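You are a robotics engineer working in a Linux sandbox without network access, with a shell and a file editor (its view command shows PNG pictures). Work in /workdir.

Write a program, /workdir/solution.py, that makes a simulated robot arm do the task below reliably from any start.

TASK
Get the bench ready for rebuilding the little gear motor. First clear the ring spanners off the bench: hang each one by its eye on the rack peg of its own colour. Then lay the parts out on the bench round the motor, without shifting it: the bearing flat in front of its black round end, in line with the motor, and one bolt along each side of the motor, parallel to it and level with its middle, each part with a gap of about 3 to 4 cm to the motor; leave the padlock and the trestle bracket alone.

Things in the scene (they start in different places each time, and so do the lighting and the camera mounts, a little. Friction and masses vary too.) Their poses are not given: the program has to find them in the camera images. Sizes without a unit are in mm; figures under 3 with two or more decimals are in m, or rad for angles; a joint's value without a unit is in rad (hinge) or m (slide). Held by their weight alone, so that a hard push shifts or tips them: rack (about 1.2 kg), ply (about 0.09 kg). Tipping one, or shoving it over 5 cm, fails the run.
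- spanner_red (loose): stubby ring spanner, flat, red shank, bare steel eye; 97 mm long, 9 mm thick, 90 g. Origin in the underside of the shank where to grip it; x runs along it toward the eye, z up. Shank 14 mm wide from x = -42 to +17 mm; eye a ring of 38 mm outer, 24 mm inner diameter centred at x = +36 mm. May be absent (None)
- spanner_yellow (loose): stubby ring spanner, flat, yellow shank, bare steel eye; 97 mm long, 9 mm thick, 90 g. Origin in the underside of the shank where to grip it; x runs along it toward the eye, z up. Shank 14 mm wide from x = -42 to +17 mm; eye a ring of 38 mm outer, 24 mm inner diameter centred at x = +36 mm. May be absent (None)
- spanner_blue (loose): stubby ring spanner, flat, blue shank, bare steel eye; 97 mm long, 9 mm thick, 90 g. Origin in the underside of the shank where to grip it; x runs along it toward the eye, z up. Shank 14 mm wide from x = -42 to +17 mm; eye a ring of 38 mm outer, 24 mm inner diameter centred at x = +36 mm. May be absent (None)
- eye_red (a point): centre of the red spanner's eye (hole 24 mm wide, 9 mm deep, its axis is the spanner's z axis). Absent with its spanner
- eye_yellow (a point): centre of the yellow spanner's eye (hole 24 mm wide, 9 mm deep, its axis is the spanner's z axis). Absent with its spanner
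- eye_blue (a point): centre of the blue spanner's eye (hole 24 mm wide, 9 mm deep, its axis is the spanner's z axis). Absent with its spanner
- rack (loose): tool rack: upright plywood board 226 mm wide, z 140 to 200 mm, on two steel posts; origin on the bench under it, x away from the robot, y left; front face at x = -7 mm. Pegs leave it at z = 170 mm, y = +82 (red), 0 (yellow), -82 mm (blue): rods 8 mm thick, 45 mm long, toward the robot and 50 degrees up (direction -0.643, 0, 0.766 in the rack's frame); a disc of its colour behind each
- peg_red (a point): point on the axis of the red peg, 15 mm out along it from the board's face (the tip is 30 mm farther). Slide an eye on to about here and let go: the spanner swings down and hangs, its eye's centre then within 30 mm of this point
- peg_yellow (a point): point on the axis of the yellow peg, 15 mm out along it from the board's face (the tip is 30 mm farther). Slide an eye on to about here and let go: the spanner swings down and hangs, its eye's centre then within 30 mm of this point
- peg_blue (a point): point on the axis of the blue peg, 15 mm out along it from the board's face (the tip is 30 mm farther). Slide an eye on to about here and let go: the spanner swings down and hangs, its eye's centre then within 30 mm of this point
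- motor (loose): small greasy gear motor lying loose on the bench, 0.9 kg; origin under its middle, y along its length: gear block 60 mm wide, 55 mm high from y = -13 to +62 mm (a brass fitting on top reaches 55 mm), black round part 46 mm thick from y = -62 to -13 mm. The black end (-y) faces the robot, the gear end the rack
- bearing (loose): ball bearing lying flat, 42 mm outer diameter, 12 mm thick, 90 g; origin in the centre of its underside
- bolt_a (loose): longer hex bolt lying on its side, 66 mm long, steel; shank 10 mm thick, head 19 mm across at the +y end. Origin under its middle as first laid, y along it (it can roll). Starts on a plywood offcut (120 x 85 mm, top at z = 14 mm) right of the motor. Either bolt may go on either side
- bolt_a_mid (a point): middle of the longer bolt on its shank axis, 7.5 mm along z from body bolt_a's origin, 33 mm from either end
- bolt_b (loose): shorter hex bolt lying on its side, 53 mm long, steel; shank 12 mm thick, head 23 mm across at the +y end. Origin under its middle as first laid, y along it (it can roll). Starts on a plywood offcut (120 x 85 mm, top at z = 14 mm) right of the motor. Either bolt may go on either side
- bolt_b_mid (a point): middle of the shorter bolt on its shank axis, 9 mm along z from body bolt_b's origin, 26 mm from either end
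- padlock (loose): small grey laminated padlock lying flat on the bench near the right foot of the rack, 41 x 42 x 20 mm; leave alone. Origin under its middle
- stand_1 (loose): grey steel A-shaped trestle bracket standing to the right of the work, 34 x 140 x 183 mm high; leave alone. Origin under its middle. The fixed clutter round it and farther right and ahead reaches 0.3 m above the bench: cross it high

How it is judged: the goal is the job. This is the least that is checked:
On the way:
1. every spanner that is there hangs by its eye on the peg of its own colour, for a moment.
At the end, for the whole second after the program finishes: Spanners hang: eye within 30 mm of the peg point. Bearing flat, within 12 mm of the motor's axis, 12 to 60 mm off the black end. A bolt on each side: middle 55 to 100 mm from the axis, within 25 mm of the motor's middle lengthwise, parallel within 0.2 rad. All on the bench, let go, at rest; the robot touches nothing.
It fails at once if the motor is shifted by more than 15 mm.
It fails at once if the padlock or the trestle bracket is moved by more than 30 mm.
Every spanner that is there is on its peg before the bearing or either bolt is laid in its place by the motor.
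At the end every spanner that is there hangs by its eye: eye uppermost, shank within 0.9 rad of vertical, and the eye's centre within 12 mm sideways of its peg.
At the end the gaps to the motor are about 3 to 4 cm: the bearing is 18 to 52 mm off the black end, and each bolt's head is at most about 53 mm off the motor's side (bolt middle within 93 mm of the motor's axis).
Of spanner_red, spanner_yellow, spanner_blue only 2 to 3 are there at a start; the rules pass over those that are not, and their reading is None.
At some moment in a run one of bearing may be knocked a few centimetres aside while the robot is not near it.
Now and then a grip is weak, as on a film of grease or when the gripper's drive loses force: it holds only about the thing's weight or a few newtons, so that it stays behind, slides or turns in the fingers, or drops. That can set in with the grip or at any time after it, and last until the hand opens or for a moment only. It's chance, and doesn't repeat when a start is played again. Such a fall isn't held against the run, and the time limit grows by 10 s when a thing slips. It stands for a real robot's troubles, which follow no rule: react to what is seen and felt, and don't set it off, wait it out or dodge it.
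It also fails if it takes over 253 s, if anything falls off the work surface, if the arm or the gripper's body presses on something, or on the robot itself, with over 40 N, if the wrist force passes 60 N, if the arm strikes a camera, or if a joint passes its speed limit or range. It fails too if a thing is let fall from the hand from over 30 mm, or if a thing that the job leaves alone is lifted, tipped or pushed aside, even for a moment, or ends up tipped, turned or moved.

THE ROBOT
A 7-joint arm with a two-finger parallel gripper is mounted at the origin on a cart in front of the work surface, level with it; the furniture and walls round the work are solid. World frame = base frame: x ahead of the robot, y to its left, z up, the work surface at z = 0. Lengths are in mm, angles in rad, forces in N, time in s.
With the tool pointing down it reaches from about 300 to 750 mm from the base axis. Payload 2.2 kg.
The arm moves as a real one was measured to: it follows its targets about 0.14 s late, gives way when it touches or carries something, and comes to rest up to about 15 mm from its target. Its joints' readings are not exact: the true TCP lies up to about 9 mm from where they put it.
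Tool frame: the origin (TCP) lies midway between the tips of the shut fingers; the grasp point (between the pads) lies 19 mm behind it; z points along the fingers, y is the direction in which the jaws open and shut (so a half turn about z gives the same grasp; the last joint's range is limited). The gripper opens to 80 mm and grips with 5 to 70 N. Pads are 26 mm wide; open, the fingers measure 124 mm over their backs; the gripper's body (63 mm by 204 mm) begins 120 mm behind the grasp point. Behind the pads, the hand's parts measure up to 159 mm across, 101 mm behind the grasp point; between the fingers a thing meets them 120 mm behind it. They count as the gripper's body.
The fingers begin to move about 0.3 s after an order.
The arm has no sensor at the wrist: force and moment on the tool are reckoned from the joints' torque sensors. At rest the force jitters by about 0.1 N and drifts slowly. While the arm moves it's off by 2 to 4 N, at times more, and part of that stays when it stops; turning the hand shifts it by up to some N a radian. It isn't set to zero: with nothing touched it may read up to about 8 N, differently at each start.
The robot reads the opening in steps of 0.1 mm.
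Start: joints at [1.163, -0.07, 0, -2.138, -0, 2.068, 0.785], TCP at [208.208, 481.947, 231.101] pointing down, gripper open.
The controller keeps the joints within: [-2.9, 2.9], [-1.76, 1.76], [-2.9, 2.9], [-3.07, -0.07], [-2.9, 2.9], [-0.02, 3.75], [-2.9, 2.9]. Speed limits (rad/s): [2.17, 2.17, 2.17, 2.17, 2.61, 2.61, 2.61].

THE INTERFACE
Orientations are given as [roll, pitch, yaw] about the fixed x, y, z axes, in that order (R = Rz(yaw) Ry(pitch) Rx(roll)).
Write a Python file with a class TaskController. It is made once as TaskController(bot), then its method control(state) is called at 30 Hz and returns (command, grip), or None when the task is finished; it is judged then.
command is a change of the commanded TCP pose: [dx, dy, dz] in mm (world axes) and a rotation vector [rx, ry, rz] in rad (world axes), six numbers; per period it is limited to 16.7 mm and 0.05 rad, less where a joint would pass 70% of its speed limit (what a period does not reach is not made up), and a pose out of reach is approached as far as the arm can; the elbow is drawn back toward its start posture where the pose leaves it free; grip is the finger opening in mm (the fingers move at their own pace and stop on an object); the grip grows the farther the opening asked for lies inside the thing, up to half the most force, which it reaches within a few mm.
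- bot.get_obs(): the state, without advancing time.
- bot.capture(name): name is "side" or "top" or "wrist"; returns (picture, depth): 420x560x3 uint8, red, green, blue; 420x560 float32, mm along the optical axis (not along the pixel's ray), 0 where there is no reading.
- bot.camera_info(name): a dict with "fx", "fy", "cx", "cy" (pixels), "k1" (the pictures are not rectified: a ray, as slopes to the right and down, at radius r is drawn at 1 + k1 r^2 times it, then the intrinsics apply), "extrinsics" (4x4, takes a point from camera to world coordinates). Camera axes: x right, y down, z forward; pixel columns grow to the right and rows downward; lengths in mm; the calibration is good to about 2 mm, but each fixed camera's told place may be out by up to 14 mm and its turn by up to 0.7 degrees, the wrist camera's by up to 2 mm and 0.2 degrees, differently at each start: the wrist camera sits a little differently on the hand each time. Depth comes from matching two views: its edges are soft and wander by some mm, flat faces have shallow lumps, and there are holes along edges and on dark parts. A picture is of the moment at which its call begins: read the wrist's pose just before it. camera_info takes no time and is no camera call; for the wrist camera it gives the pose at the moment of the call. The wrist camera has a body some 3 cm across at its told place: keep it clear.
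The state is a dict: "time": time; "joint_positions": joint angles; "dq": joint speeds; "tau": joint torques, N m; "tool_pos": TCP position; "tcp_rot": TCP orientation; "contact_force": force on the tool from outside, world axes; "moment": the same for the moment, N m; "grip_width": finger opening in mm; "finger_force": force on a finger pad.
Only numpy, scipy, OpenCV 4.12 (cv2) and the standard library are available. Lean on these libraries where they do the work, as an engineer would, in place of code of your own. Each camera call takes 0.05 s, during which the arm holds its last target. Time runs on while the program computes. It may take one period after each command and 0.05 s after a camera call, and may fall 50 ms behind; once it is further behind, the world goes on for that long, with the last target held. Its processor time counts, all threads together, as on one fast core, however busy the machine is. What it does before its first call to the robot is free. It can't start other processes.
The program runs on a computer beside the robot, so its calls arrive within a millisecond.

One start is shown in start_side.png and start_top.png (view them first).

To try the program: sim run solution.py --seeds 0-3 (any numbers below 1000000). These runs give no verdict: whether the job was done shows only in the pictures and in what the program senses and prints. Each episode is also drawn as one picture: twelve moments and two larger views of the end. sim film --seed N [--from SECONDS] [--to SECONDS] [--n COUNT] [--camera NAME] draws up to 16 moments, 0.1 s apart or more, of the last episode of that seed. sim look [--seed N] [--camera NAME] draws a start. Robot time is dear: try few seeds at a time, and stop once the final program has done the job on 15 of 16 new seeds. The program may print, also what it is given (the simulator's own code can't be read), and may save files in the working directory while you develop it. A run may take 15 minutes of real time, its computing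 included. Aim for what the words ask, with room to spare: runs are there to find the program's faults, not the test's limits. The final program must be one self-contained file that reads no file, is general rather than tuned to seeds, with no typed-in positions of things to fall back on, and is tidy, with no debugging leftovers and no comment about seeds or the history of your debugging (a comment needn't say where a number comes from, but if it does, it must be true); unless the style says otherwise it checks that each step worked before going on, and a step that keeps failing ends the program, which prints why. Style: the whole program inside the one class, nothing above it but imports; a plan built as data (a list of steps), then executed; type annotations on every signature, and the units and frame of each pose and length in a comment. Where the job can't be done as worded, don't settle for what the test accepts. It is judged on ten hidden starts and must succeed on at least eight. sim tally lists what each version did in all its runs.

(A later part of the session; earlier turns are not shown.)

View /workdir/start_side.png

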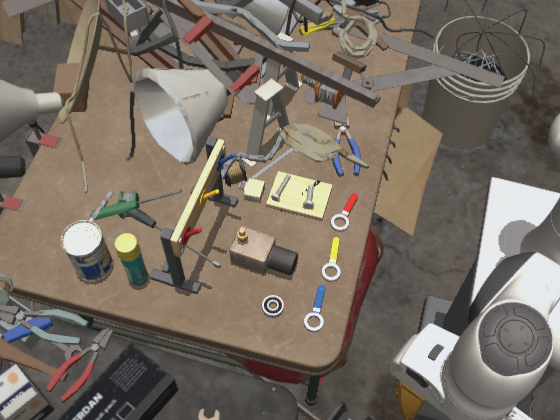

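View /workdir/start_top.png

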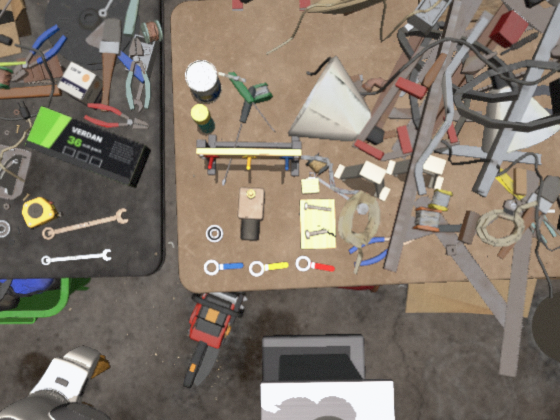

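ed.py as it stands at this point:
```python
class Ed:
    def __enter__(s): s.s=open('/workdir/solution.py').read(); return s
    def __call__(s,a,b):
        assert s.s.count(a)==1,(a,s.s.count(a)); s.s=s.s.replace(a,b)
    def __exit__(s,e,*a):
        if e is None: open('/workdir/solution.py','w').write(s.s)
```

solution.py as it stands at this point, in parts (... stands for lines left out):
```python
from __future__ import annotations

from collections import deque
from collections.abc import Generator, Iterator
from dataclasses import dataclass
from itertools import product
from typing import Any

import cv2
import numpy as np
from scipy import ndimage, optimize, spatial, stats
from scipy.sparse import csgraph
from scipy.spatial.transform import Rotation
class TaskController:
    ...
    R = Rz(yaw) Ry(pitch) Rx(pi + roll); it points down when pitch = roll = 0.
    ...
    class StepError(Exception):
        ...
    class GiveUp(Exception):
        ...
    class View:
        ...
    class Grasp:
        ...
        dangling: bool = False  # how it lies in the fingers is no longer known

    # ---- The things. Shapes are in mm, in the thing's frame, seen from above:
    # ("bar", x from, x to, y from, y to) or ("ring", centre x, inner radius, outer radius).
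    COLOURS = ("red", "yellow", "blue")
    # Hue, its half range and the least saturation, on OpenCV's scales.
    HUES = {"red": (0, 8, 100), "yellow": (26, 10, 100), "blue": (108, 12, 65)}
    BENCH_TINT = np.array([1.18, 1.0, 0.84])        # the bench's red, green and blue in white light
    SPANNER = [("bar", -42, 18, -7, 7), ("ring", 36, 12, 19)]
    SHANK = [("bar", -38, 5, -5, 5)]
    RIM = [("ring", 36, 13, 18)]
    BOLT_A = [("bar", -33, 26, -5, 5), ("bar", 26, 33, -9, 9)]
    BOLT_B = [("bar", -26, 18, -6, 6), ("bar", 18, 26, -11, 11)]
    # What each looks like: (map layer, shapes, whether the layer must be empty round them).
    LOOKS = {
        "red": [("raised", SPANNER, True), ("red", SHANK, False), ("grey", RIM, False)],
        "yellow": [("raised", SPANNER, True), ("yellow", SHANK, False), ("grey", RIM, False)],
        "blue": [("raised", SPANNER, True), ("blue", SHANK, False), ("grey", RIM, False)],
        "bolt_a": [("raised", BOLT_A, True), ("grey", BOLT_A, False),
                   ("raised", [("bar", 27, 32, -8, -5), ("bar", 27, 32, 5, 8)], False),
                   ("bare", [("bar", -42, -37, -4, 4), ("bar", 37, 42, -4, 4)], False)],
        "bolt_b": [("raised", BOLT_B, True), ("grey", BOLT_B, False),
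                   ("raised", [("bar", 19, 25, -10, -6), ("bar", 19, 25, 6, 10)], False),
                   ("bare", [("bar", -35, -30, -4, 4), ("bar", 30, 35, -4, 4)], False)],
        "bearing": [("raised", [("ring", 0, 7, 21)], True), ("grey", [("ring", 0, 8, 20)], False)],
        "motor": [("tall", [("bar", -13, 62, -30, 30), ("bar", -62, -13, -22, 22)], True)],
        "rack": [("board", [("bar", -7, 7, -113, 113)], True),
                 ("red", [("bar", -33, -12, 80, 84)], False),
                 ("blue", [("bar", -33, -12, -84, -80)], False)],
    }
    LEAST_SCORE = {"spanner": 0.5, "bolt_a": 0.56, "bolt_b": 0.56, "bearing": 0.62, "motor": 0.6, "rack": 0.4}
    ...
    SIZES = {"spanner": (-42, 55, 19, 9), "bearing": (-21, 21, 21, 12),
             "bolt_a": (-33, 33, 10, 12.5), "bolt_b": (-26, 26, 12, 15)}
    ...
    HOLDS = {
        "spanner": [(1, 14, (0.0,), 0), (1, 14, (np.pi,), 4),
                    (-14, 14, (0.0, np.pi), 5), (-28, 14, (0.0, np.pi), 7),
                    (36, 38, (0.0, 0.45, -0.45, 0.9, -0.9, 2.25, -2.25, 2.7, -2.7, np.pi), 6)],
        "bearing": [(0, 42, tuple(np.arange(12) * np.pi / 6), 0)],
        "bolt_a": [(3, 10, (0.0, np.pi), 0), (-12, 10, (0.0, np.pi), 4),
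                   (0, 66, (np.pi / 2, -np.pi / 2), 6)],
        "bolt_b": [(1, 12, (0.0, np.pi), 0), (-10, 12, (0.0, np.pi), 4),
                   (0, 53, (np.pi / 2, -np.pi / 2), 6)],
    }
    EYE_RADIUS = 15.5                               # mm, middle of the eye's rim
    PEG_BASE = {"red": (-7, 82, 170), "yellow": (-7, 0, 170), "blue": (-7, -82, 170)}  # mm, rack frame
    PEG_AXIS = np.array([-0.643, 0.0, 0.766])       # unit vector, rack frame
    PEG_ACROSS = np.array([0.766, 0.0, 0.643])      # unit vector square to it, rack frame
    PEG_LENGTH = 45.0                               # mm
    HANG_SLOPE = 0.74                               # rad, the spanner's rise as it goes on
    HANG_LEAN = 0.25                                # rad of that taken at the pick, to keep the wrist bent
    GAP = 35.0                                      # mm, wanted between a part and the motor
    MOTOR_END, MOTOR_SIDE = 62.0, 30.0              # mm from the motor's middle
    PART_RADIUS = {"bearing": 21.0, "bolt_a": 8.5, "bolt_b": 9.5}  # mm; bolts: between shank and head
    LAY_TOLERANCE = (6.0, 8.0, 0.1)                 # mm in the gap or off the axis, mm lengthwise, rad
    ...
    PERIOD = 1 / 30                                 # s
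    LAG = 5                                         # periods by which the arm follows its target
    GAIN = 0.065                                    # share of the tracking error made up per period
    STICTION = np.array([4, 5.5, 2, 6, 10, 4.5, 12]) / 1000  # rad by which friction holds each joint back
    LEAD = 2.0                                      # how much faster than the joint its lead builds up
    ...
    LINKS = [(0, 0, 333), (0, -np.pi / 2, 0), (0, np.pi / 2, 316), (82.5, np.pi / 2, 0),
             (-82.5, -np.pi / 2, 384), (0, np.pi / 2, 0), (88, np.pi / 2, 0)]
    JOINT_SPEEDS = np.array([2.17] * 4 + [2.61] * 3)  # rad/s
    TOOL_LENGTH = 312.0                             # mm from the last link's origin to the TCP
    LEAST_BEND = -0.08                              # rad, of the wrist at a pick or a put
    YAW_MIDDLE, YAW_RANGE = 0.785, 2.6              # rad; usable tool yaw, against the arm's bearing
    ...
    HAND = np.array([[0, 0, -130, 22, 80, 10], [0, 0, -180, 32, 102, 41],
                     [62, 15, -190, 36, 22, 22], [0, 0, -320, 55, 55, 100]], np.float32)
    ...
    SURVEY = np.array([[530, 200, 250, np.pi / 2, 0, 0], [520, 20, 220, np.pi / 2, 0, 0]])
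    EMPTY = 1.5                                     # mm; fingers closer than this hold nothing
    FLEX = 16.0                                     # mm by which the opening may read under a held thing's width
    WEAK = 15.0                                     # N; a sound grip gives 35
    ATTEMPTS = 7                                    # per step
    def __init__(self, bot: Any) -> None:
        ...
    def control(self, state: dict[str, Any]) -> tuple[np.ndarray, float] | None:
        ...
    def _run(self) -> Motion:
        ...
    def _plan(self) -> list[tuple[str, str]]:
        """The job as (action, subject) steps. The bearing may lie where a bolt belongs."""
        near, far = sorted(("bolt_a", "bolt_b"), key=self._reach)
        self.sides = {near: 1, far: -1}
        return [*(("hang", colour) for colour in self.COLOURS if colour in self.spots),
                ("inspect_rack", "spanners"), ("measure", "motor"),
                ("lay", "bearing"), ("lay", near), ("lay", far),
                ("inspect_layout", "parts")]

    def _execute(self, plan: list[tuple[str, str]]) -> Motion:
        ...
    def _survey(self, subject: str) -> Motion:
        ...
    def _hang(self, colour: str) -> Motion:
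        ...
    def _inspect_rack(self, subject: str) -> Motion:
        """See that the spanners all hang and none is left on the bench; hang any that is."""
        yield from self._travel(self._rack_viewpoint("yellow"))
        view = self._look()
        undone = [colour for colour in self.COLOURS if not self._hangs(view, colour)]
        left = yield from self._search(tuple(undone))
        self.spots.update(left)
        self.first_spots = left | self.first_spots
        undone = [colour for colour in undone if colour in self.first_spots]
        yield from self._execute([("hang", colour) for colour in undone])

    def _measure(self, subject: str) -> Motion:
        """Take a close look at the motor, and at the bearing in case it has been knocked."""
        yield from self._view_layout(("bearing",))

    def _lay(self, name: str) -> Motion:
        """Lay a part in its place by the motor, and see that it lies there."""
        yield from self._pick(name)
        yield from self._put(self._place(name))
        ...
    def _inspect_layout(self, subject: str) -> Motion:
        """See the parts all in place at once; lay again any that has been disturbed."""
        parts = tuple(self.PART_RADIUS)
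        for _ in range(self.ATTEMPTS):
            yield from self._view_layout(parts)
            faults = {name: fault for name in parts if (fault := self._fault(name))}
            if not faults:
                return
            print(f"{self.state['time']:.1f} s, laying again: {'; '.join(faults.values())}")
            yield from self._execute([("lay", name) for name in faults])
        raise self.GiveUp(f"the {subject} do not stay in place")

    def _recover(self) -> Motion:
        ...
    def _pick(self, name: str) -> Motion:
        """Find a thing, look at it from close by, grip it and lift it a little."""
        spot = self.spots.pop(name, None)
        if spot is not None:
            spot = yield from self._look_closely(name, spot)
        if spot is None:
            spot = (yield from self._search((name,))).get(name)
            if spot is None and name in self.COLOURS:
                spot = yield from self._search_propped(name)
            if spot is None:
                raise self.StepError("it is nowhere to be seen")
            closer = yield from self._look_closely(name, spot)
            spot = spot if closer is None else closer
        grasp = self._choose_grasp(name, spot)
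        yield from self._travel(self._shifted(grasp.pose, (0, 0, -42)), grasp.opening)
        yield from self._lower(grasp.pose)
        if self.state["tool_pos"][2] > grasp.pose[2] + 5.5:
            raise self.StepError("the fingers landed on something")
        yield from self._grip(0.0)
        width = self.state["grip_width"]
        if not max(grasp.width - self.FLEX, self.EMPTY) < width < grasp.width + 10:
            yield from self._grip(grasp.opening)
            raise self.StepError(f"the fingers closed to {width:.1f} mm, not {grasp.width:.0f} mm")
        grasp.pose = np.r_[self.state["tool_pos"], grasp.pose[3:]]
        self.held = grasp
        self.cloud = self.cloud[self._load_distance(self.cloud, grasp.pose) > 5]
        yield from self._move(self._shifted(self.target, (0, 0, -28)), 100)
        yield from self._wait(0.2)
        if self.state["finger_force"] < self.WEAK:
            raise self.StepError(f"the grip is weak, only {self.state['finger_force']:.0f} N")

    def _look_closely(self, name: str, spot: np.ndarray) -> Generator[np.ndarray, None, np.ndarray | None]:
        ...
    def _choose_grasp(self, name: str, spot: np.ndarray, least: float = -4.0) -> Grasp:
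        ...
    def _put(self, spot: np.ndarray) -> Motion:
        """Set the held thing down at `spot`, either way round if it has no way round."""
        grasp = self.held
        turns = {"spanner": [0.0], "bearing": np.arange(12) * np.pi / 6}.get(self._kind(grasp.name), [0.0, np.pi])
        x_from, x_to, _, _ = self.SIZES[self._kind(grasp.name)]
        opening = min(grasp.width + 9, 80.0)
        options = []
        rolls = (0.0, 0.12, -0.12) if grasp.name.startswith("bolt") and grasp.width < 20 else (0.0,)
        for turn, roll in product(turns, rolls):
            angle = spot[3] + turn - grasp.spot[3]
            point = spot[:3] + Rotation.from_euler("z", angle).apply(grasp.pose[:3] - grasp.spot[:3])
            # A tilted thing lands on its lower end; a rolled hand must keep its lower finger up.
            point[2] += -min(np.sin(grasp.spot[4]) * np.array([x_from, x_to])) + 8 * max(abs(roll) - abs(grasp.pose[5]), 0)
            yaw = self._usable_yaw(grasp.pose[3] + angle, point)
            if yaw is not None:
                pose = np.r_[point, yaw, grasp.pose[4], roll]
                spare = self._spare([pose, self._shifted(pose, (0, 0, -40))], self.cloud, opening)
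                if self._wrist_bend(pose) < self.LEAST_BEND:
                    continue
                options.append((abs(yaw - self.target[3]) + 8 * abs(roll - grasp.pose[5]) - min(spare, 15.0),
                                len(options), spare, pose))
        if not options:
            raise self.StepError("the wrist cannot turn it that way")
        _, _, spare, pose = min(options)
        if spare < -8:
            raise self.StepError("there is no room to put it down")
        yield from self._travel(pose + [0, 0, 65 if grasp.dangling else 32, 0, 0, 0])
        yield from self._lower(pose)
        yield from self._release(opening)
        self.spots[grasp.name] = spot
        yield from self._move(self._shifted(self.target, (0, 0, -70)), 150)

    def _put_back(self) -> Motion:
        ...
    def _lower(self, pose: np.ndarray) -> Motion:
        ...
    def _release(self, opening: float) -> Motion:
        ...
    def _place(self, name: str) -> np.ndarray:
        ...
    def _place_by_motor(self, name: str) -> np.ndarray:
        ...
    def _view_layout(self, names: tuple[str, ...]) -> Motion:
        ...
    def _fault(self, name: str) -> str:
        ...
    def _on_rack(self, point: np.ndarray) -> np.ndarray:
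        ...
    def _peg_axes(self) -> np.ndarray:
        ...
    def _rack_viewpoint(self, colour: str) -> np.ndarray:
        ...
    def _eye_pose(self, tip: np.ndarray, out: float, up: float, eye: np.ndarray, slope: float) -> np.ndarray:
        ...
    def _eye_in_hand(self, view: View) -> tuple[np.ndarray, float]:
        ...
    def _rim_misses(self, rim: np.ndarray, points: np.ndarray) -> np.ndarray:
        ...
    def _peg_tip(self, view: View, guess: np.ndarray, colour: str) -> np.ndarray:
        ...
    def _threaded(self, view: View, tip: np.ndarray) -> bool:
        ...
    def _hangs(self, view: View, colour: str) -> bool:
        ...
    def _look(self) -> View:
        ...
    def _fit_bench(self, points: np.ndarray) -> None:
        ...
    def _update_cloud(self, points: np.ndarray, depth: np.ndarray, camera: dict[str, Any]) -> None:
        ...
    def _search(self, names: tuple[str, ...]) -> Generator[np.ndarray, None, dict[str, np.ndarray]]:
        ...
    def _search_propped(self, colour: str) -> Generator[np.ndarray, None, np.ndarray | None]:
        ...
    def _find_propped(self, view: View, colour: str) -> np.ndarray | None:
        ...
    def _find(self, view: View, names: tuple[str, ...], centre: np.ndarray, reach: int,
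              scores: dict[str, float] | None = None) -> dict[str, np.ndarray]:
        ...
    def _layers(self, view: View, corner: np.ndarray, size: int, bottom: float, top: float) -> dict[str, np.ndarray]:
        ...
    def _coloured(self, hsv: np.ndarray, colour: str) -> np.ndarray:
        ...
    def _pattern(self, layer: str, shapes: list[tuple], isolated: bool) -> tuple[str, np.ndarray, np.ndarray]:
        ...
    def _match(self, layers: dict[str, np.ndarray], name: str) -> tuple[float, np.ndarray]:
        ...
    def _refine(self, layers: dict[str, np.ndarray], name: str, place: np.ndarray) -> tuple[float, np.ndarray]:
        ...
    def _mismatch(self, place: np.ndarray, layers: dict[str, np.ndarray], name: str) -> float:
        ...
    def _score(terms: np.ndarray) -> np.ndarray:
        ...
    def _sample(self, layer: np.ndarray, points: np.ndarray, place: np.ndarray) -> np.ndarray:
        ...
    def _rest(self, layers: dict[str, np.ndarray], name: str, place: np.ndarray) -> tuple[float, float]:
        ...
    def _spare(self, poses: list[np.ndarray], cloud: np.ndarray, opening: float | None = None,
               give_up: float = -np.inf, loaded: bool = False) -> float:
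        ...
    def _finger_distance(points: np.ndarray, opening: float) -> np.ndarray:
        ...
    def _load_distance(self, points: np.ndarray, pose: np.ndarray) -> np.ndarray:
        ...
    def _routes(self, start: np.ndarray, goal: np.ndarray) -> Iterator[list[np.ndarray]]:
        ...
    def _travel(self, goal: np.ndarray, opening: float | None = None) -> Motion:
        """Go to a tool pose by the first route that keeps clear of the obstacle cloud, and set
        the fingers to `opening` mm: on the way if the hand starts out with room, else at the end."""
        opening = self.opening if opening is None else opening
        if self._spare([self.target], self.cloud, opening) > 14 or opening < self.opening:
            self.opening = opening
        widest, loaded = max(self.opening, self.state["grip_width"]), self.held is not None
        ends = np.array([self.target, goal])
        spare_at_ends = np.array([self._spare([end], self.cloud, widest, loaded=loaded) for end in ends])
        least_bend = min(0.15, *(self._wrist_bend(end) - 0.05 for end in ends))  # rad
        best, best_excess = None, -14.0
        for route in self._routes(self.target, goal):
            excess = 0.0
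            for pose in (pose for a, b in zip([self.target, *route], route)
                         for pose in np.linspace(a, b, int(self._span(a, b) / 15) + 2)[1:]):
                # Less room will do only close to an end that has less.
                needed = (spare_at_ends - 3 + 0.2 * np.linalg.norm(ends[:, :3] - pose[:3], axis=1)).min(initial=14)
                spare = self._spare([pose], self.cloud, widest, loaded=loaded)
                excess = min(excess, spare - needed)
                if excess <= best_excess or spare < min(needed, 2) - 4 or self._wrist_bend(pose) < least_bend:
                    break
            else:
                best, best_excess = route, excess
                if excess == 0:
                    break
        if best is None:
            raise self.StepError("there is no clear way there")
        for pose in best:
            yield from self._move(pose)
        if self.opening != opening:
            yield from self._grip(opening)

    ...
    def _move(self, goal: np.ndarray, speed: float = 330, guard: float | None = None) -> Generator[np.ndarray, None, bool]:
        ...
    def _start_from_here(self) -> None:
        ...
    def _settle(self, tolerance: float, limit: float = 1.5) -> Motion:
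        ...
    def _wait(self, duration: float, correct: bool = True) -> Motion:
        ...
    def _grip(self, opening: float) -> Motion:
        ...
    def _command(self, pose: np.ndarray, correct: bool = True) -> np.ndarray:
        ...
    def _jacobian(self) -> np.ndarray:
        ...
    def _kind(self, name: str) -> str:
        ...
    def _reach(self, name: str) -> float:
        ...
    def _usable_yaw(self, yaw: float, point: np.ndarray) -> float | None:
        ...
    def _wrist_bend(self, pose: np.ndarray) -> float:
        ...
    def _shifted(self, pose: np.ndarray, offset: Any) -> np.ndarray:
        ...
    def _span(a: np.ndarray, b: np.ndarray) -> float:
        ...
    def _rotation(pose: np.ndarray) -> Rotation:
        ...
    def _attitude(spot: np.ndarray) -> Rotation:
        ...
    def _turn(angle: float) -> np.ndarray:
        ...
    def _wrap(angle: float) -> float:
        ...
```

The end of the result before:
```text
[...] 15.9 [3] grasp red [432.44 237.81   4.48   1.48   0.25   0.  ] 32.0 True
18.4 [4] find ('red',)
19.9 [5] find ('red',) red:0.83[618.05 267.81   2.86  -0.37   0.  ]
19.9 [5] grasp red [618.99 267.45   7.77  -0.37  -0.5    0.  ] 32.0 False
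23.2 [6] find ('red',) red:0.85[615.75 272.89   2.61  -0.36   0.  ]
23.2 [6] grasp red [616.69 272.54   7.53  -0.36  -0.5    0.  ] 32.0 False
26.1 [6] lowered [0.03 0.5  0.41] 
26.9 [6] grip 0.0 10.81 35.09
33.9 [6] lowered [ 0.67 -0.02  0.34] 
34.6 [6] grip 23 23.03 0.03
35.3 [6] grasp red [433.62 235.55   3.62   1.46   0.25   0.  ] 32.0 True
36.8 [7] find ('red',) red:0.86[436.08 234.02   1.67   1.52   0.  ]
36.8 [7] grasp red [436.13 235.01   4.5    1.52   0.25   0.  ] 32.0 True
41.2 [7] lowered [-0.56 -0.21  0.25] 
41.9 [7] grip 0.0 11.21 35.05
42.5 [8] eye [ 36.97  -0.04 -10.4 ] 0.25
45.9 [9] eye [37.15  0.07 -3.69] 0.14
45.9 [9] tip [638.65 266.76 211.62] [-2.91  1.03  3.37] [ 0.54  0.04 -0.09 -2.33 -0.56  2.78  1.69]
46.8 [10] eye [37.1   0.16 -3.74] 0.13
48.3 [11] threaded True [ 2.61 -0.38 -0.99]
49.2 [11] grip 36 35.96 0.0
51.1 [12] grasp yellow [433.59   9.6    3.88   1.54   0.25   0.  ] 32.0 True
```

```bash
cd /workdir; python3 - <<'E'
from ed import Ed
with Ed() as rep:
    rep('''        yield from self._move(self._shifted(self.target, (0, 0, -28)), 100)
''','''        backward, upward = self._shifted(self.target, (0, 0, -28)), self.target + [0, 0, 28, 0, 0, 0]
        rooms = [self._spare([(self.target + lift) / 2, lift], self.cloud, loaded=True) for lift in (backward, upward)]
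        yield from self._move(upward if rooms[0] < min(rooms[1], 3) else backward, 100)
''')
    rep('''        for route in self._routes(self.target, goal):
''','''        backed_out = self._shifted(self.target, (0, 0, -45))
        for route in chain(self._routes(self.target, goal),
                           ([backed_out, *rest] for rest in self._routes(backed_out, goal))):
''')
    rep("from itertools import product","from itertools import chain, product")
    rep('("measure", "motor")','("measure", "bearing")')
    rep('''    def _measure(self, subject: str) -> Motion:
        """Take a close look at the motor, and at the bearing in case it has been knocked."""
        yield from self._view_layout(("bearing",))''','''    def _measure(self, name: str) -> Motion:
        """Take a close look at the motor, and at a part that may have been knocked."""
        yield from self._view_layout((name,))''')
    rep("# the bench's red, green and blue in white light","# roughly the bench's red, green and blue in white light")
    rep('''        print(''' if False else '''"""Set the held thing down at `spot`, either way round if it has no way round."""''','''"""Set the held thing down at `spot`. A bolt may point either way, the bearing any way."""''')
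    rep('''"""See that the spanners all hang and none is left on the bench; hang any that is."""''','''"""See that the spanners all hang and none is left on the bench; hang any that does not."""''')
    rep('''        undone = [colour for colour in undone if colour in self.first_spots]
''','''        undone = [colour for colour in undone if colour in self.first_spots]
        if undone:
            print(f"{self.state['time']:.1f} s, {subject} not seen hanging: {', '.join(undone)}")
''')
    rep("for _ in range(self.ATTEMPTS):\n            yield from self._view_layout(parts)","for _ in range(self.ATTEMPTS):\n            yield from self._view_layout(parts)")
E
awk 'length>120{print FILENAME":"FNR": "length}' solution.py; wc -l solution.py; sed -n '1,135p;345,470p' solution.py
```

```bash
cd /workdir; sed -n '800,1010p' solution.py; python3 - <<'E'
import ast
t=ast.parse(open('solution.py').read())
print([type(n).__name__ for n in t.body])
for n in ast.walk(t):
    if isinstance(n,ast.FunctionDef) and (n.returns is None or any(a.annotation is None for a in n.args.args if a.arg!='self')): print('unannotated',n.name)
E
```

```text
solution.py:415: 123
solution.py:531: 121
solution.py:787: 125
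solution.py:923: 123
1067 solution.py
from __future__ import annotations

from collections import deque
from collections.abc import Generator, Iterator
from dataclasses import dataclass
from itertools import chain, product
from typing import Any

import cv2
import numpy as np
from scipy import ndimage, optimize, spatial, stats
from scipy.sparse import csgraph
from scipy.spatial.transform import Rotation


class TaskController:
    """Hangs the spanners on the rack, then lays the bearing and bolts round the motor.

    Lengths are in mm, angles in rad, forces in N and times in s throughout.
    The world frame is the base frame as the joint readings give it. Everything is
    measured with the wrist camera, which shares the errors of those readings.

    A *tool pose* is [x, y, z, yaw, pitch, roll] (mm, rad, world frame) with
    R = Rz(yaw) Ry(pitch) Rx(pi + roll); it points down when pitch = roll = 0.
    A *spot* is a thing's [x, y, z of its underside, yaw, rise along its length]
    (mm, rad, world frame); the rise is 0 unless it has fallen across something.
    A *thing's frame* has its origin at its spot and x along its length, toward the
    spanner's eye, the bolt's head or the motor's gear end; the rack's x points away
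    from the robot. Methods that move the arm are generators of one command per period.
    """

    Motion = Generator[np.ndarray, None, None]

    class StepError(Exception):
        """An attempt at a step did not work."""

    class GiveUp(Exception):
        """A step kept failing, which ends the program."""

    @dataclass
    class View:
        """One wrist picture, as a list of its sound pixels."""
        world: np.ndarray   # (n, 3) points, mm, world frame
        tool: np.ndarray    # (n, 3) the same points, mm, tool frame
        height: np.ndarray  # (n,) mm above the bench
        hsv: np.ndarray     # (n, 3) colours, on OpenCV's scales

    @dataclass
    class Grasp:
        """A way to hold a thing."""
        name: str
        pose: np.ndarray    # tool pose at the pick, mm and rad, world frame
        spot: np.ndarray    # the thing's spot at the pick, mm and rad, world frame
        width: float        # mm, the thing between the pads
        opening: float      # mm, the fingers on the way down
        plain: bool         # across the shank, with the eye or head toward the camera
        dangling: bool = False  # how it lies in the fingers is no longer known

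    # ---- The things. Shapes are in mm, in the thing's frame, seen from above:
    # ("bar", x from, x to, y from, y to) or ("ring", centre x, inner radius, outer radius).
    COLOURS = ("red", "yellow", "blue")
    # Hue, its half range and the least saturation, on OpenCV's scales.
    HUES = {"red": (0, 8, 100), "yellow": (26, 10, 100), "blue": (108, 12, 65)}
    BENCH_TINT = np.array([1.18, 1.0, 0.84])        # roughly the bench's red, green and blue in white light
    SPANNER = [("bar", -42, 18, -7, 7), ("ring", 36, 12, 19)]
    SHANK = [("bar", -38, 5, -5, 5)]
    RIM = [("ring", 36, 13, 18)]
    BOLT_A = [("bar", -33, 26, -5, 5), ("bar", 26, 33, -9, 9)]
    BOLT_B = [("bar", -26, 18, -6, 6), ("bar", 18, 26, -11, 11)]
    # What each looks like: (map layer, shapes, whether the layer must be empty round them).
    LOOKS = {
        "red": [("raised", SPANNER, True), ("red", SHANK, False), ("grey", RIM, False)],
        "yellow": [("raised", SPANNER, True), ("yellow", SHANK, False), ("grey", RIM, False)],
        "blue": [("raised", SPANNER, True), ("blue", SHANK, False), ("grey", RIM, False)],
        "bolt_a": [("raised", BOLT_A, True), ("grey", BOLT_A, False),
                   ("raised", [("bar", 27, 32, -8, -5), ("bar", 27, 32, 5, 8)], False),
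                   ("bare", [("bar", -42, -37, -4, 4), ("bar", 37, 42, -4, 4)], False)],
        "bolt_b": [("raised", BOLT_B, True), ("grey", BOLT_B, False),
                   ("raised", [("bar", 19, 25, -10, -6), ("bar", 19, 25, 6, 10)], False),
                   ("bare", [("bar", -35, -30, -4, 4), ("bar", 30, 35, -4, 4)], False)],
        "bearing": [("raised", [("ring", 0, 7, 21)], True), ("grey", [("ring", 0, 8, 20)], False)],
        "motor": [("tall", [("bar", -13, 62, -30, 30), ("bar", -62, -13, -22, 22)], True)],
        "rack": [("board", [("bar", -7, 7, -113, 113)], True),
                 ("red", [("bar", -33, -12, 80, 84)], False),
                 ("blue", [("bar", -33, -12, -84, -80)], False)],
    }
    LEAST_SCORE = {"spanner": 0.5, "bolt_a": 0.56, "bolt_b": 0.56, "bearing": 0.62, "motor": 0.6, "rack": 0.4}
    # Loose things, mm, thing's frame: x from, x to, half width, height of the top at the origin.
    SIZES = {"spanner": (-42, 55, 19, 9), "bearing": (-21, 21, 21, 12),
             "bolt_a": (-33, 33, 10, 12.5), "bolt_b": (-26, 26, 12, 15)}
    # Where to hold them: x (mm, thing's frame), width there (mm), tool yaws against
    # the thing's x (rad), and a cost. The first entry's first yaw is the plain hold.
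    HOLDS = {
        "spanner": [(1, 14, (0.0,), 0), (1, 14, (np.pi,), 4),
                    (-14, 14, (0.0, np.pi), 5), (-28, 14, (0.0, np.pi), 7),
                    (36, 38, (0.0, 0.45, -0.45, 0.9, -0.9, 2.25, -2.25, 2.7, -2.7, np.pi), 6)],
        "bearing": [(0, 42, tuple(np.arange(12) * np.pi / 6), 0)],
        "bolt_a": [(3, 10, (0.0, np.pi), 0), (-12, 10, (0.0, np.pi), 4),
                   (0, 66, (np.pi / 2, -np.pi / 2), 6)],
        "bolt_b": [(1, 12, (0.0, np.pi), 0), (-10, 12, (0.0, np.pi), 4),
                   (0, 53, (np.pi / 2, -np.pi / 2), 6)],
    }
    EYE_RADIUS = 15.5                               # mm, middle of the eye's rim
    PEG_BASE = {"red": (-7, 82, 170), "yellow": (-7, 0, 170), "blue": (-7, -82, 170)}  # mm, rack frame
    PEG_AXIS = np.array([-0.643, 0.0, 0.766])       # unit vector, rack frame
    PEG_ACROSS = np.array([0.766, 0.0, 0.643])      # unit vector square to it, rack frame
    PEG_LENGTH = 45.0                               # mm
    HANG_SLOPE = 0.74                               # rad, the spanner's rise as it goes on
    HANG_LEAN = 0.25                                # rad of that taken at the pick, to keep the wrist bent
    GAP = 35.0                                      # mm, wanted between a part and the motor
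    MOTOR_END, MOTOR_SIDE = 62.0, 30.0              # mm from the motor's middle
    PART_RADIUS = {"bearing": 21.0, "bolt_a": 8.5, "bolt_b": 9.5}  # mm; bolts: between shank and head
    LAY_TOLERANCE = (6.0, 8.0, 0.1)                 # mm in the gap or off the axis, mm lengthwise, rad

    # ---- The robot.
    PERIOD = 1 / 30                                 # s
    LAG = 5                                         # periods by which the arm follows its target
    GAIN = 0.065                                    # share of the tracking error made up per period
    STICTION = np.array([4, 5.5, 2, 6, 10, 4.5, 12]) / 1000  # rad by which friction holds each joint back
    LEAD = 2.0                                      # how much faster than the joint its lead builds up
    # The arm's links as modified Denavit-Hartenberg rows: length (mm), twist (rad), offset (mm).
    LINKS = [(0, 0, 333), (0, -np.pi / 2, 0), (0, np.pi / 2, 316), (82.5, np.pi / 2, 0),
             (-82.5, -np.pi / 2, 384), (0, np.pi / 2, 0), (88, np.pi / 2, 0)]
    JOINT_SPEEDS = np.array([2.17] * 4 + [2.61] * 3)  # rad/s
    TOOL_LENGTH = 312.0                             # mm from the last link's origin to the TCP
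    LEAST_BEND = -0.08                              # rad, of the wrist at a pick or a put
    YAW_MIDDLE, YAW_RANGE = 0.785, 2.6              # rad; usable tool yaw, against the arm's bearing
    # Boxes round the hand behind the fingers: centre and half size, mm, tool frame.
    HAND = np.array([[0, 0, -130, 22, 80, 10], [0, 0, -180, 32, 102, 41],
                     [62, 15, -190, 36, 22, 22], [0, 0, -320, 55, 55, 100]], np.float32)
    # Tool poses (mm, rad, world frame) from which the camera covers the bench within reach.
    SURVEY = np.array([[530, 200, 250, np.pi / 2, 0, 0], [520, 20, 220, np.pi / 2, 0, 0]])
    EMPTY = 1.5                                     # mm; fingers closer than this hold nothing
    FLEX = 16.0                                     # mm by which the opening may read under a held thing's width
    WEAK = 15.0                                     # N; a sound grip gives 35
            raise self.StepError(f"the grip is weak, only {self.state['finger_force']:.0f} N")

    def _look_closely(self, name: str, spot: np.ndarray) -> Generator[np.ndarray, None, np.ndarray | None]:
        """A thing's spot as seen from just above the `spot` expected; None if it is not about there."""
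        for _ in range(3):
            grasp = self._choose_grasp(name, spot, -30.0)
            upright = np.r_[grasp.pose[:4], min(grasp.pose[4], 0), 0]
            viewpoints = [self._shifted(pose, (-20, 0, -back)) for back in (75, 110, 160, 230)
                          for pose in (upright, grasp.pose)]
            roomy = (pose for pose in viewpoints if self._spare([pose], self.cloud, grasp.opening) > 5)
            yield from self._travel(next(roomy, viewpoints[-1]), grasp.opening)
            yield from self._wait(0.25)
            view, expected = self._look(), spot
            spot = self._find(view, (name,), expected[:2], 130).get(name)
            if spot is None and name in self.COLOURS and abs(expected[4]) > 0.3:
                spot = self._find_propped(view, name)
            if spot is None or np.linalg.norm(spot[:2] - expected[:2]) < 25:
                break
        return spot

    def _choose_grasp(self, name: str, spot: np.ndarray, least: float = -4.0) -> Grasp:
        """The plainest hold on a thing at `spot` that leaves the hand room, or else the roomiest
        with more than `least` mm to spare."""
        options = []
        for index, (x, width, turns, cost) in enumerate(self.HOLDS[self._kind(name)]):
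            rolls = (0.0, 0.12, -0.12, 0.24, -0.24) if width < 20 else (0.0,)
            if abs(spot[4]) > 0.6 and width > 20:  # a thing standing on end can only be held by its shank
                continue
            for turn, pitch, roll, slack in product(turns, (0.0, 0.25, -0.25, 0.5, -0.5, 0.75, -0.75),
                                                    rolls, (18.0, 10.0)):
                opening = min(width + slack, 80.0)
                # A leaning hand is raised so that its lowest corner about reaches the ground.
                lift = 0.6 + 9 * abs(np.sin(pitch)) + opening / 4 * abs(np.sin(roll))
                point = spot[:3] + self._attitude(spot).apply([x, 0, 0]) + [0, 0, lift]
                yaw = self._usable_yaw(spot[3] + turn, point)
                if yaw is not None:
                    plain = index == 0 and turn == 0 and 0 <= pitch < 0.6 and abs(spot[4]) < 0.2
                    lean = self.HANG_LEAN if plain and name in self.COLOURS else 0.0
                    price = cost + 8 * abs(pitch - lean) + 8 * abs(roll) + 12 / slack + 0.3 * abs(yaw - np.pi / 2)
                    options.append((price, len(options), self.Grasp(
                        name, np.r_[point, yaw, pitch, roll], spot, width, opening, plain)))
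        near = np.linalg.norm(self.cloud[:, :2] - spot[:2], axis=1) < 330
        cloud = self.cloud[near]
        best, best_spare = None, least
        for _, _, grasp in sorted(options):
            if self._wrist_bend(grasp.pose) < self.LEAST_BEND:
                continue
            poses = [self._shifted(grasp.pose, (0, 0, -back)) for back in (0, 12, 35, 70)]
            ground = grasp.pose[2] - 9 * abs(np.sin(grasp.pose[4]))
            spare = self._spare(poses, cloud[cloud[:, 2] > ground + 4], grasp.opening, best_spare)
            if spare > best_spare:
                best, best_spare = grasp, spare
            if spare >= 0:
                break
        if best is None:
            raise self.StepError("no room for the hand round it")
        return best

    def _put(self, spot: np.ndarray) -> Motion:
        """Set the held thing down at `spot`. A bolt may point either way, the bearing any way."""
        grasp = self.held
        turns = {"spanner": [0.0], "bearing": np.arange(12) * np.pi / 6}.get(self._kind(grasp.name), [0.0, np.pi])
        x_from, x_to, _, _ = self.SIZES[self._kind(grasp.name)]
        opening = min(grasp.width + 9, 80.0)
        options = []
        rolls = (0.0, 0.12, -0.12) if grasp.name.startswith("bolt") and grasp.width < 20 else (0.0,)
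        for turn, roll in product(turns, rolls):
            angle = spot[3] + turn - grasp.spot[3]
            point = spot[:3] + Rotation.from_euler("z", angle).apply(grasp.pose[:3] - grasp.spot[:3])
            # A tilted thing lands on its lower end; a rolled hand must keep its lower finger up.
            point[2] += -min(np.sin(grasp.spot[4]) * np.array([x_from, x_to])) + 8 * max(abs(roll) - abs(grasp.pose[5]), 0)
            yaw = self._usable_yaw(grasp.pose[3] + angle, point)
            if yaw is not None:
                pose = np.r_[point, yaw, grasp.pose[4], roll]
                spare = self._spare([pose, self._shifted(pose, (0, 0, -40))], self.cloud, opening)
                if self._wrist_bend(pose) < self.LEAST_BEND:
                    continue
                options.append((abs(yaw - self.target[3]) + 8 * abs(roll - grasp.pose[5]) - min(spare, 15.0),
                                len(options), spare, pose))
        if not options:
            raise self.StepError("the wrist cannot turn it that way")
        _, _, spare, pose = min(options)
        if spare < -8:
            raise self.StepError("there is no room to put it down")
        yield from self._travel(pose + [0, 0, 65 if grasp.dangling else 32, 0, 0, 0])
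        yield from self._lower(pose)
        yield from self._release(opening)
        self.spots[grasp.name] = spot
        yield from self._move(self._shifted(self.target, (0, 0, -70)), 150)

    def _put_back(self) -> Motion:
        """Lay the held thing down to grip it afresh: where it came from or, for a spanner that
        could not be held plainly there, on free bench near where it lay at the start."""
        first = self.first_spots[self.held.name]
        spots = [first + [dx, dy, 0, 0, 0] for dx in (0, 15) for dy in (0, -25, 25, -50, 50, -100, 100)]
        if self.held.spot[4] == 0 and (self.held.plain or self.held.name not in self.COLOURS):
            spots.insert(0, self.held.spot)
        x_from, x_to, _, _ = self.SIZES[self._kind(self.held.name)]
        for spot in spots:
            local = Rotation.from_euler("z", -spot[3]).apply(self.cloud - spot[:3])
            inside = (local[:, 0] > x_from - 5) & (local[:, 0] < x_to + 5) & (np.abs(local[:, 1]) < 28)
            if np.count_nonzero(inside & (local[:, 2] > 5)) < 5:
                yield from self._put(spot)
                return
        yield from self._put(first)

    def _lower(self, pose: np.ndarray) -> Motion:
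        """Go slowly down to a tool pose, or as far as the first touch."""
        yield from self._settle(5.0)
        if (yield from self._move(pose, 32, guard=4.0)):
            yield self._command(np.r_[self.target[:2], self.state["tool_pos"][2] + 0.5, self.target[3:]])
        yield from self._settle(0.8, 0.5)

    def _release(self, opening: float) -> Motion:
        self.held = None
        yield from self._grip(opening)

    # ------------------------------------------------------------------ the layout

    def _place(self, name: str) -> np.ndarray:
        """The spot (mm, rad, world frame) at which a part belongs."""
        motor = self.spots["motor"]
        x, y = motor[:2] + Rotation.from_euler("z", motor[3]).apply(self._place_by_motor(name))[:2]
        return np.array([x, y, motor[2] + self.bench[:2] @ ([x, y] - motor[:2]), motor[3], 0.0])

    def _place_by_motor(self, name: str) -> np.ndarray:
```

```text
        """Minus the score of a thing at `place` ([x, y, yaw], mm and rad, map frame)."""
        return -float(self._score(np.array([weights @ self._sample(layers[layer], points, place)
                                            for layer, points, weights in self.patterns[name]])))

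    @staticmethod
    def _score(terms: np.ndarray) -> np.ndarray:
        """One score from those of a thing's looks: its outline counts most, but all must be there."""
        terms = np.maximum(terms, 0)
        return terms[0] * np.prod(terms[1:], axis=0) ** 0.4

    def _sample(self, layer: np.ndarray, points: np.ndarray, place: np.ndarray) -> np.ndarray:
        """A layer's values under `points` (mm, thing's frame) with the thing at `place` (map frame)."""
        return ndimage.map_coordinates(layer, (points @ self._turn(place[2]).T + place[:2]).T[::-1], order=1)

    def _rest(self, layers: dict[str, np.ndarray], name: str, place: np.ndarray) -> tuple[float, float]:
        """How high (mm) above the bench a thing's underside is at its origin, and its rise (rad)."""
        if self._kind(name) not in self.SIZES:
            return 0.0, 0.0
        x_from, x_to, _, thickness = self.SIZES[self._kind(name)]
        _, points, weights = self.patterns[name][0]
        points = points[weights > 0]
        heights = self._sample(layers["height"], points, place)
        stations = np.arange(x_from + 5, x_to - 9, 4)
        tops = [np.percentile(heights[np.abs(points[:, 0] - x) < 2], 75) for x in stations]
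        slope, top = stats.siegelslopes(tops, stations)
        ground = np.median(self._sample(layers["ground"], points[np.abs(points[:, 0]) < 10], place))
        if abs(slope) > 0.12 or not -5 < top - thickness - ground < 3:  # it lies across or against something
            return max(top - thickness, 0.0), float(np.arctan(slope))
        return (ground if ground > 3 else 0.0), 0.0

    # ------------------------------------------------------------------ keeping clear

    def _spare(self, poses: list[np.ndarray], cloud: np.ndarray, opening: float | None = None,
               give_up: float = -np.inf, loaded: bool = False) -> float:
        """The least room (mm) that the hand has at these tool poses, beyond a margin of 3 mm
        round the fingers and 12 mm round the rest (a lack of the latter counts half).
        Stops once it is down to `give_up` mm."""
        opening = self.state["grip_width"] if opening is None else opening
        spare = 100.0
        for pose in poses:
            local = (cloud - np.float32(pose[:3])) @ np.float32(self._rotation(pose).as_matrix())
            near = (np.abs(local[:, 0]) < 140) & (np.abs(local[:, 1]) < 150) & (local[:, 2] < 60)
            local = local[near]
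            spare = self._finger_distance(local, opening).min(initial=spare + 3) - 3
            behind = local[local[:, 2] < -70].T
            for box in self.HAND:
                outside = np.abs(behind - box[:3, None]) - box[3:, None]
                room = outside.max(axis=0).min(initial=200) - 12
                spare = min(spare, max(room, room / 2))
            if loaded:
                spare = self._load_distance(cloud[near], pose).min(initial=spare)
            if spare <= give_up:
                break
        return float(spare)

    @staticmethod
    def _finger_distance(points: np.ndarray, opening: float) -> np.ndarray:
        """Roughly how far (mm) `points` (mm, tool frame) lie outside the two wedge-shaped fingers."""
        x, y, back = np.abs(points[..., 0]), np.abs(points[..., 1]) - opening / 2, -points[..., 2]
        thickness = np.clip(2 + 0.48 * back, 2, 40)
        return np.maximum.reduce([x - 13, -y, 0.92 * (y - thickness), -back, back - 135])

    def _load_distance(self, points: np.ndarray, pose: np.ndarray) -> np.ndarray:
        """Roughly how far (mm) `points` (mm, world frame) lie outside the held thing at a tool pose."""
        grasp = self.held
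        x_from, x_to, half_width, top = self.SIZES[self._kind(grasp.name)]
        if grasp.dangling:
            return np.linalg.norm(points - pose[:3], axis=1) - x_to
        at_pick = (self._rotation(grasp.pose) * self._rotation(pose).inv()).apply(points - pose[:3]) + grasp.pose[:3]
        x, y, z = self._attitude(grasp.spot).inv().apply(at_pick - grasp.spot[:3]).T
        return np.maximum.reduce([x_from - x, x - x_to, np.abs(y) - half_width, 3 - z, z - top - 4])

    def _routes(self, start: np.ndarray, goal: np.ndarray) -> Iterator[list[np.ndarray]]:
        """Ways (lists of tool poses) from `start` to `goal`: straight, then round or over things."""
        yield [goal]
        for rise in (0, 25, 50, 80, 120, 180, 250):
            level = max(start[2], goal[2], min(start[2], goal[2]) + rise)  # mm, world frame
            up, over = np.r_[start[:2], level, start[3:]], np.r_[goal[:2], level, goal[3:]]
            yield [up, over, goal]
            yield [np.r_[0.8 * start[:2] + 0.2 * goal[:2], up[2:]], over, goal]
            for retreat in (0, 50, 110):
                x = min(start[0], goal[0]) - retreat  # mm, world frame
                if x > 385:
                    # The hand is brought nearly upright for the crossing, to turn freely.
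                    corners = [np.r_[x, end[1:4], np.clip(end[4:], -0.25, 0.25)] for end in (up, over)]
                    yield [up, *corners, over, goal]

    def _travel(self, goal: np.ndarray, opening: float | None = None) -> Motion:
        """Go to a tool pose by the first route that keeps clear of the obstacle cloud, and set
        the fingers to `opening` mm: on the way if the hand starts out with room, else at the end."""
        opening = self.opening if opening is None else opening
        if self._spare([self.target], self.cloud, opening) > 14 or opening < self.opening:
            self.opening = opening
        widest, loaded = max(self.opening, self.state["grip_width"]), self.held is not None
        ends = np.array([self.target, goal])
        spare_at_ends = np.array([self._spare([end], self.cloud, widest, loaded=loaded) for end in ends])
        least_bend = min(0.15, *(self._wrist_bend(end) - 0.05 for end in ends))  # rad
        best, best_excess = None, -14.0
        backed_out = self._shifted(self.target, (0, 0, -45))
        for route in chain(self._routes(self.target, goal),
                           ([backed_out, *rest] for rest in self._routes(backed_out, goal))):
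            excess = 0.0
            for pose in (pose for a, b in zip([self.target, *route], route)
                         for pose in np.linspace(a, b, int(self._span(a, b) / 15) + 2)[1:]):
                # Less room will do only close to an end that has less.
                needed = (spare_at_ends - 3 + 0.2 * np.linalg.norm(ends[:, :3] - pose[:3], axis=1)).min(initial=14)
                spare = self._spare([pose], self.cloud, widest, loaded=loaded)
                excess = min(excess, spare - needed)
                if excess <= best_excess or spare < min(needed, 2) - 4 or self._wrist_bend(pose) < least_bend:
                    break
            else:
                best, best_excess = route, excess
                if excess == 0:
                    break
        if best is None:
            raise self.StepError("there is no clear way there")
        for pose in best:
            yield from self._move(pose)
        if self.opening != opening:
            yield from self._grip(opening)

    # ------------------------------------------------------------------ moving

    def _move(self, goal: np.ndarray, speed: float = 330, guard: float | None = None) -> Generator[np.ndarray, None, bool]:
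        """Go smoothly and straight to a tool pose, at up to `speed` mm/s. With a `guard`,
        stop and return True once the fingers are pushed back by that many N."""
        start, span = self.target, self._span(self.target, goal)
        if span < 0.5:
            return False
        periods = int(max(1.5 * span / speed, np.sqrt(span / 180)) / self.PERIOD) + 1
        direction = (goal - start)[:3] / span
        first_force = drifting_force = self.force
        share, pace = 0.0, 1.0
        while share < 1:
            share = min(share + pace / periods, 1.0)
            yield self._command(start + (goal - start) * share ** 2 * (3 - 2 * share))
            # Slow down before a joint's speed cap takes the hand off its path.
            pace = np.clip(pace * 0.52 / max(self.haste, 0.48), 0.2, 1.0)
            if guard is not None and (first_force - self.force) @ direction > guard:
                return True
            # The force reading drifts as the hand turns; only a quick rise is a collision.
            drifting_force = 0.93 * drifting_force + 0.07 * self.force
            if np.linalg.norm(self.force - drifting_force) > 14:
                back = self.target + (start - self.target) * 50 / max(self._span(start, self.target), 50)
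                for pose in np.linspace(self.target, back, 7):
                    yield self._command(pose, correct=False)
                raise self.StepError("the hand ran into something")
        return False

    def _start_from_here(self) -> None:
        """Take the pose that the arm is in as its target."""
        roll, pitch, yaw = self.state["tcp_rot"]
        yaw = self.target[3] + self._wrap(yaw - self.target[3])
        self.target = np.r_[self.state["tool_pos"], yaw, pitch, self._wrap(roll - np.pi)]
        self.trail.extend([self.target] * self.LAG)

    def _settle(self, tolerance: float, limit: float = 1.5) -> Motion:
        """Hold still until the TCP stays within `tolerance` mm of its target, for at most `limit` s."""
        steady = 0
        for _ in range(round(limit / self.PERIOD)):
            yield self._command(self.target)
            steady = steady + 1 if np.linalg.norm(self.state["tool_pos"] - self.target[:3]) < tolerance else 0
            if steady >= 3:
                return

    def _wait(self, duration: float, correct: bool = True) -> Motion:
        for _ in range(round(duration / self.PERIOD)):
            yield self._command(self.target, correct)

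    def _grip(self, opening: float) -> Motion:
        """Ask for a finger opening (mm) and wait until the fingers have stopped.
        They may be touching things, so the arm is left to give way meanwhile."""
        self.opening = opening
        yield from self._wait(0.4, correct=False)
        for _ in range(15):
            width = self.state["grip_width"]
            yield from self._wait(0.1, correct=False)
            if abs(self.state["grip_width"] - width) < 0.4:
                return

    def _command(self, pose: np.ndarray, correct: bool = True) -> np.ndarray:
        """The command that advances the target to a tool pose and works off the arm's standing error."""
        if self.held and self.state["grip_width"] < self.EMPTY:
            # It may have stayed where it was, which is the first place to look.
            self.spots[self.held.name], self.held = self.held.spot, None
            raise self.StepError("it slipped out of the fingers")
        due = self.trail[0]
        actual = Rotation.from_euler("xyz", self.state["tcp_rot"])
        error = np.r_[due[:3] - self.state["tool_pos"], (self._rotation(due) * actual.inv()).as_rotvec()]
        step = np.r_[pose[:3] - self.target[:3], (self._rotation(pose) * self._rotation(self.target).inv()).as_rotvec()]
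        self.target = pose
        self.trail.append(pose)
        if correct and np.linalg.norm(error[:3]) > 40:
            raise self.StepError("the arm cannot follow")
        correction = self.GAIN * error * correct
        # Friction holds each joint short of its target, so lead the joint the way it is to turn.
        jacobian = self._jacobian()
        weights = np.repeat([1.0, 300.0], 3)
        turns = np.linalg.lstsq(jacobian * weights[:, None], (step + 0.4 * correction) * weights, rcond=0.02)[0]
        self.haste = float(np.max(np.abs(turns) / self.JOINT_SPEEDS)) / self.PERIOD
        lead = np.clip(self.lead + self.LEAD * turns, -self.STICTION, self.STICTION)
        step += correction + jacobian @ (lead - self.lead)
        self.lead = lead
        return step

    def _jacobian(self) -> np.ndarray:
        """The TCP's motion (mm and rad, world frame) per rad of each joint."""
        axes, origin, columns = np.eye(3), np.zeros(3), []
        for (length, twist, offset), angle in zip(self.LINKS, self.state["joint_positions"]):
            origin = origin + length * axes[:, 0]
            axes = axes @ Rotation.from_euler("XZ", [twist, angle]).as_matrix()
['ImportFrom', 'ImportFrom', 'ImportFrom', 'ImportFrom', 'ImportFrom', 'ImportFrom', 'Import', 'Import', 'ImportFrom', 'ImportFrom', 'ImportFrom', 'ClassDef']
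```

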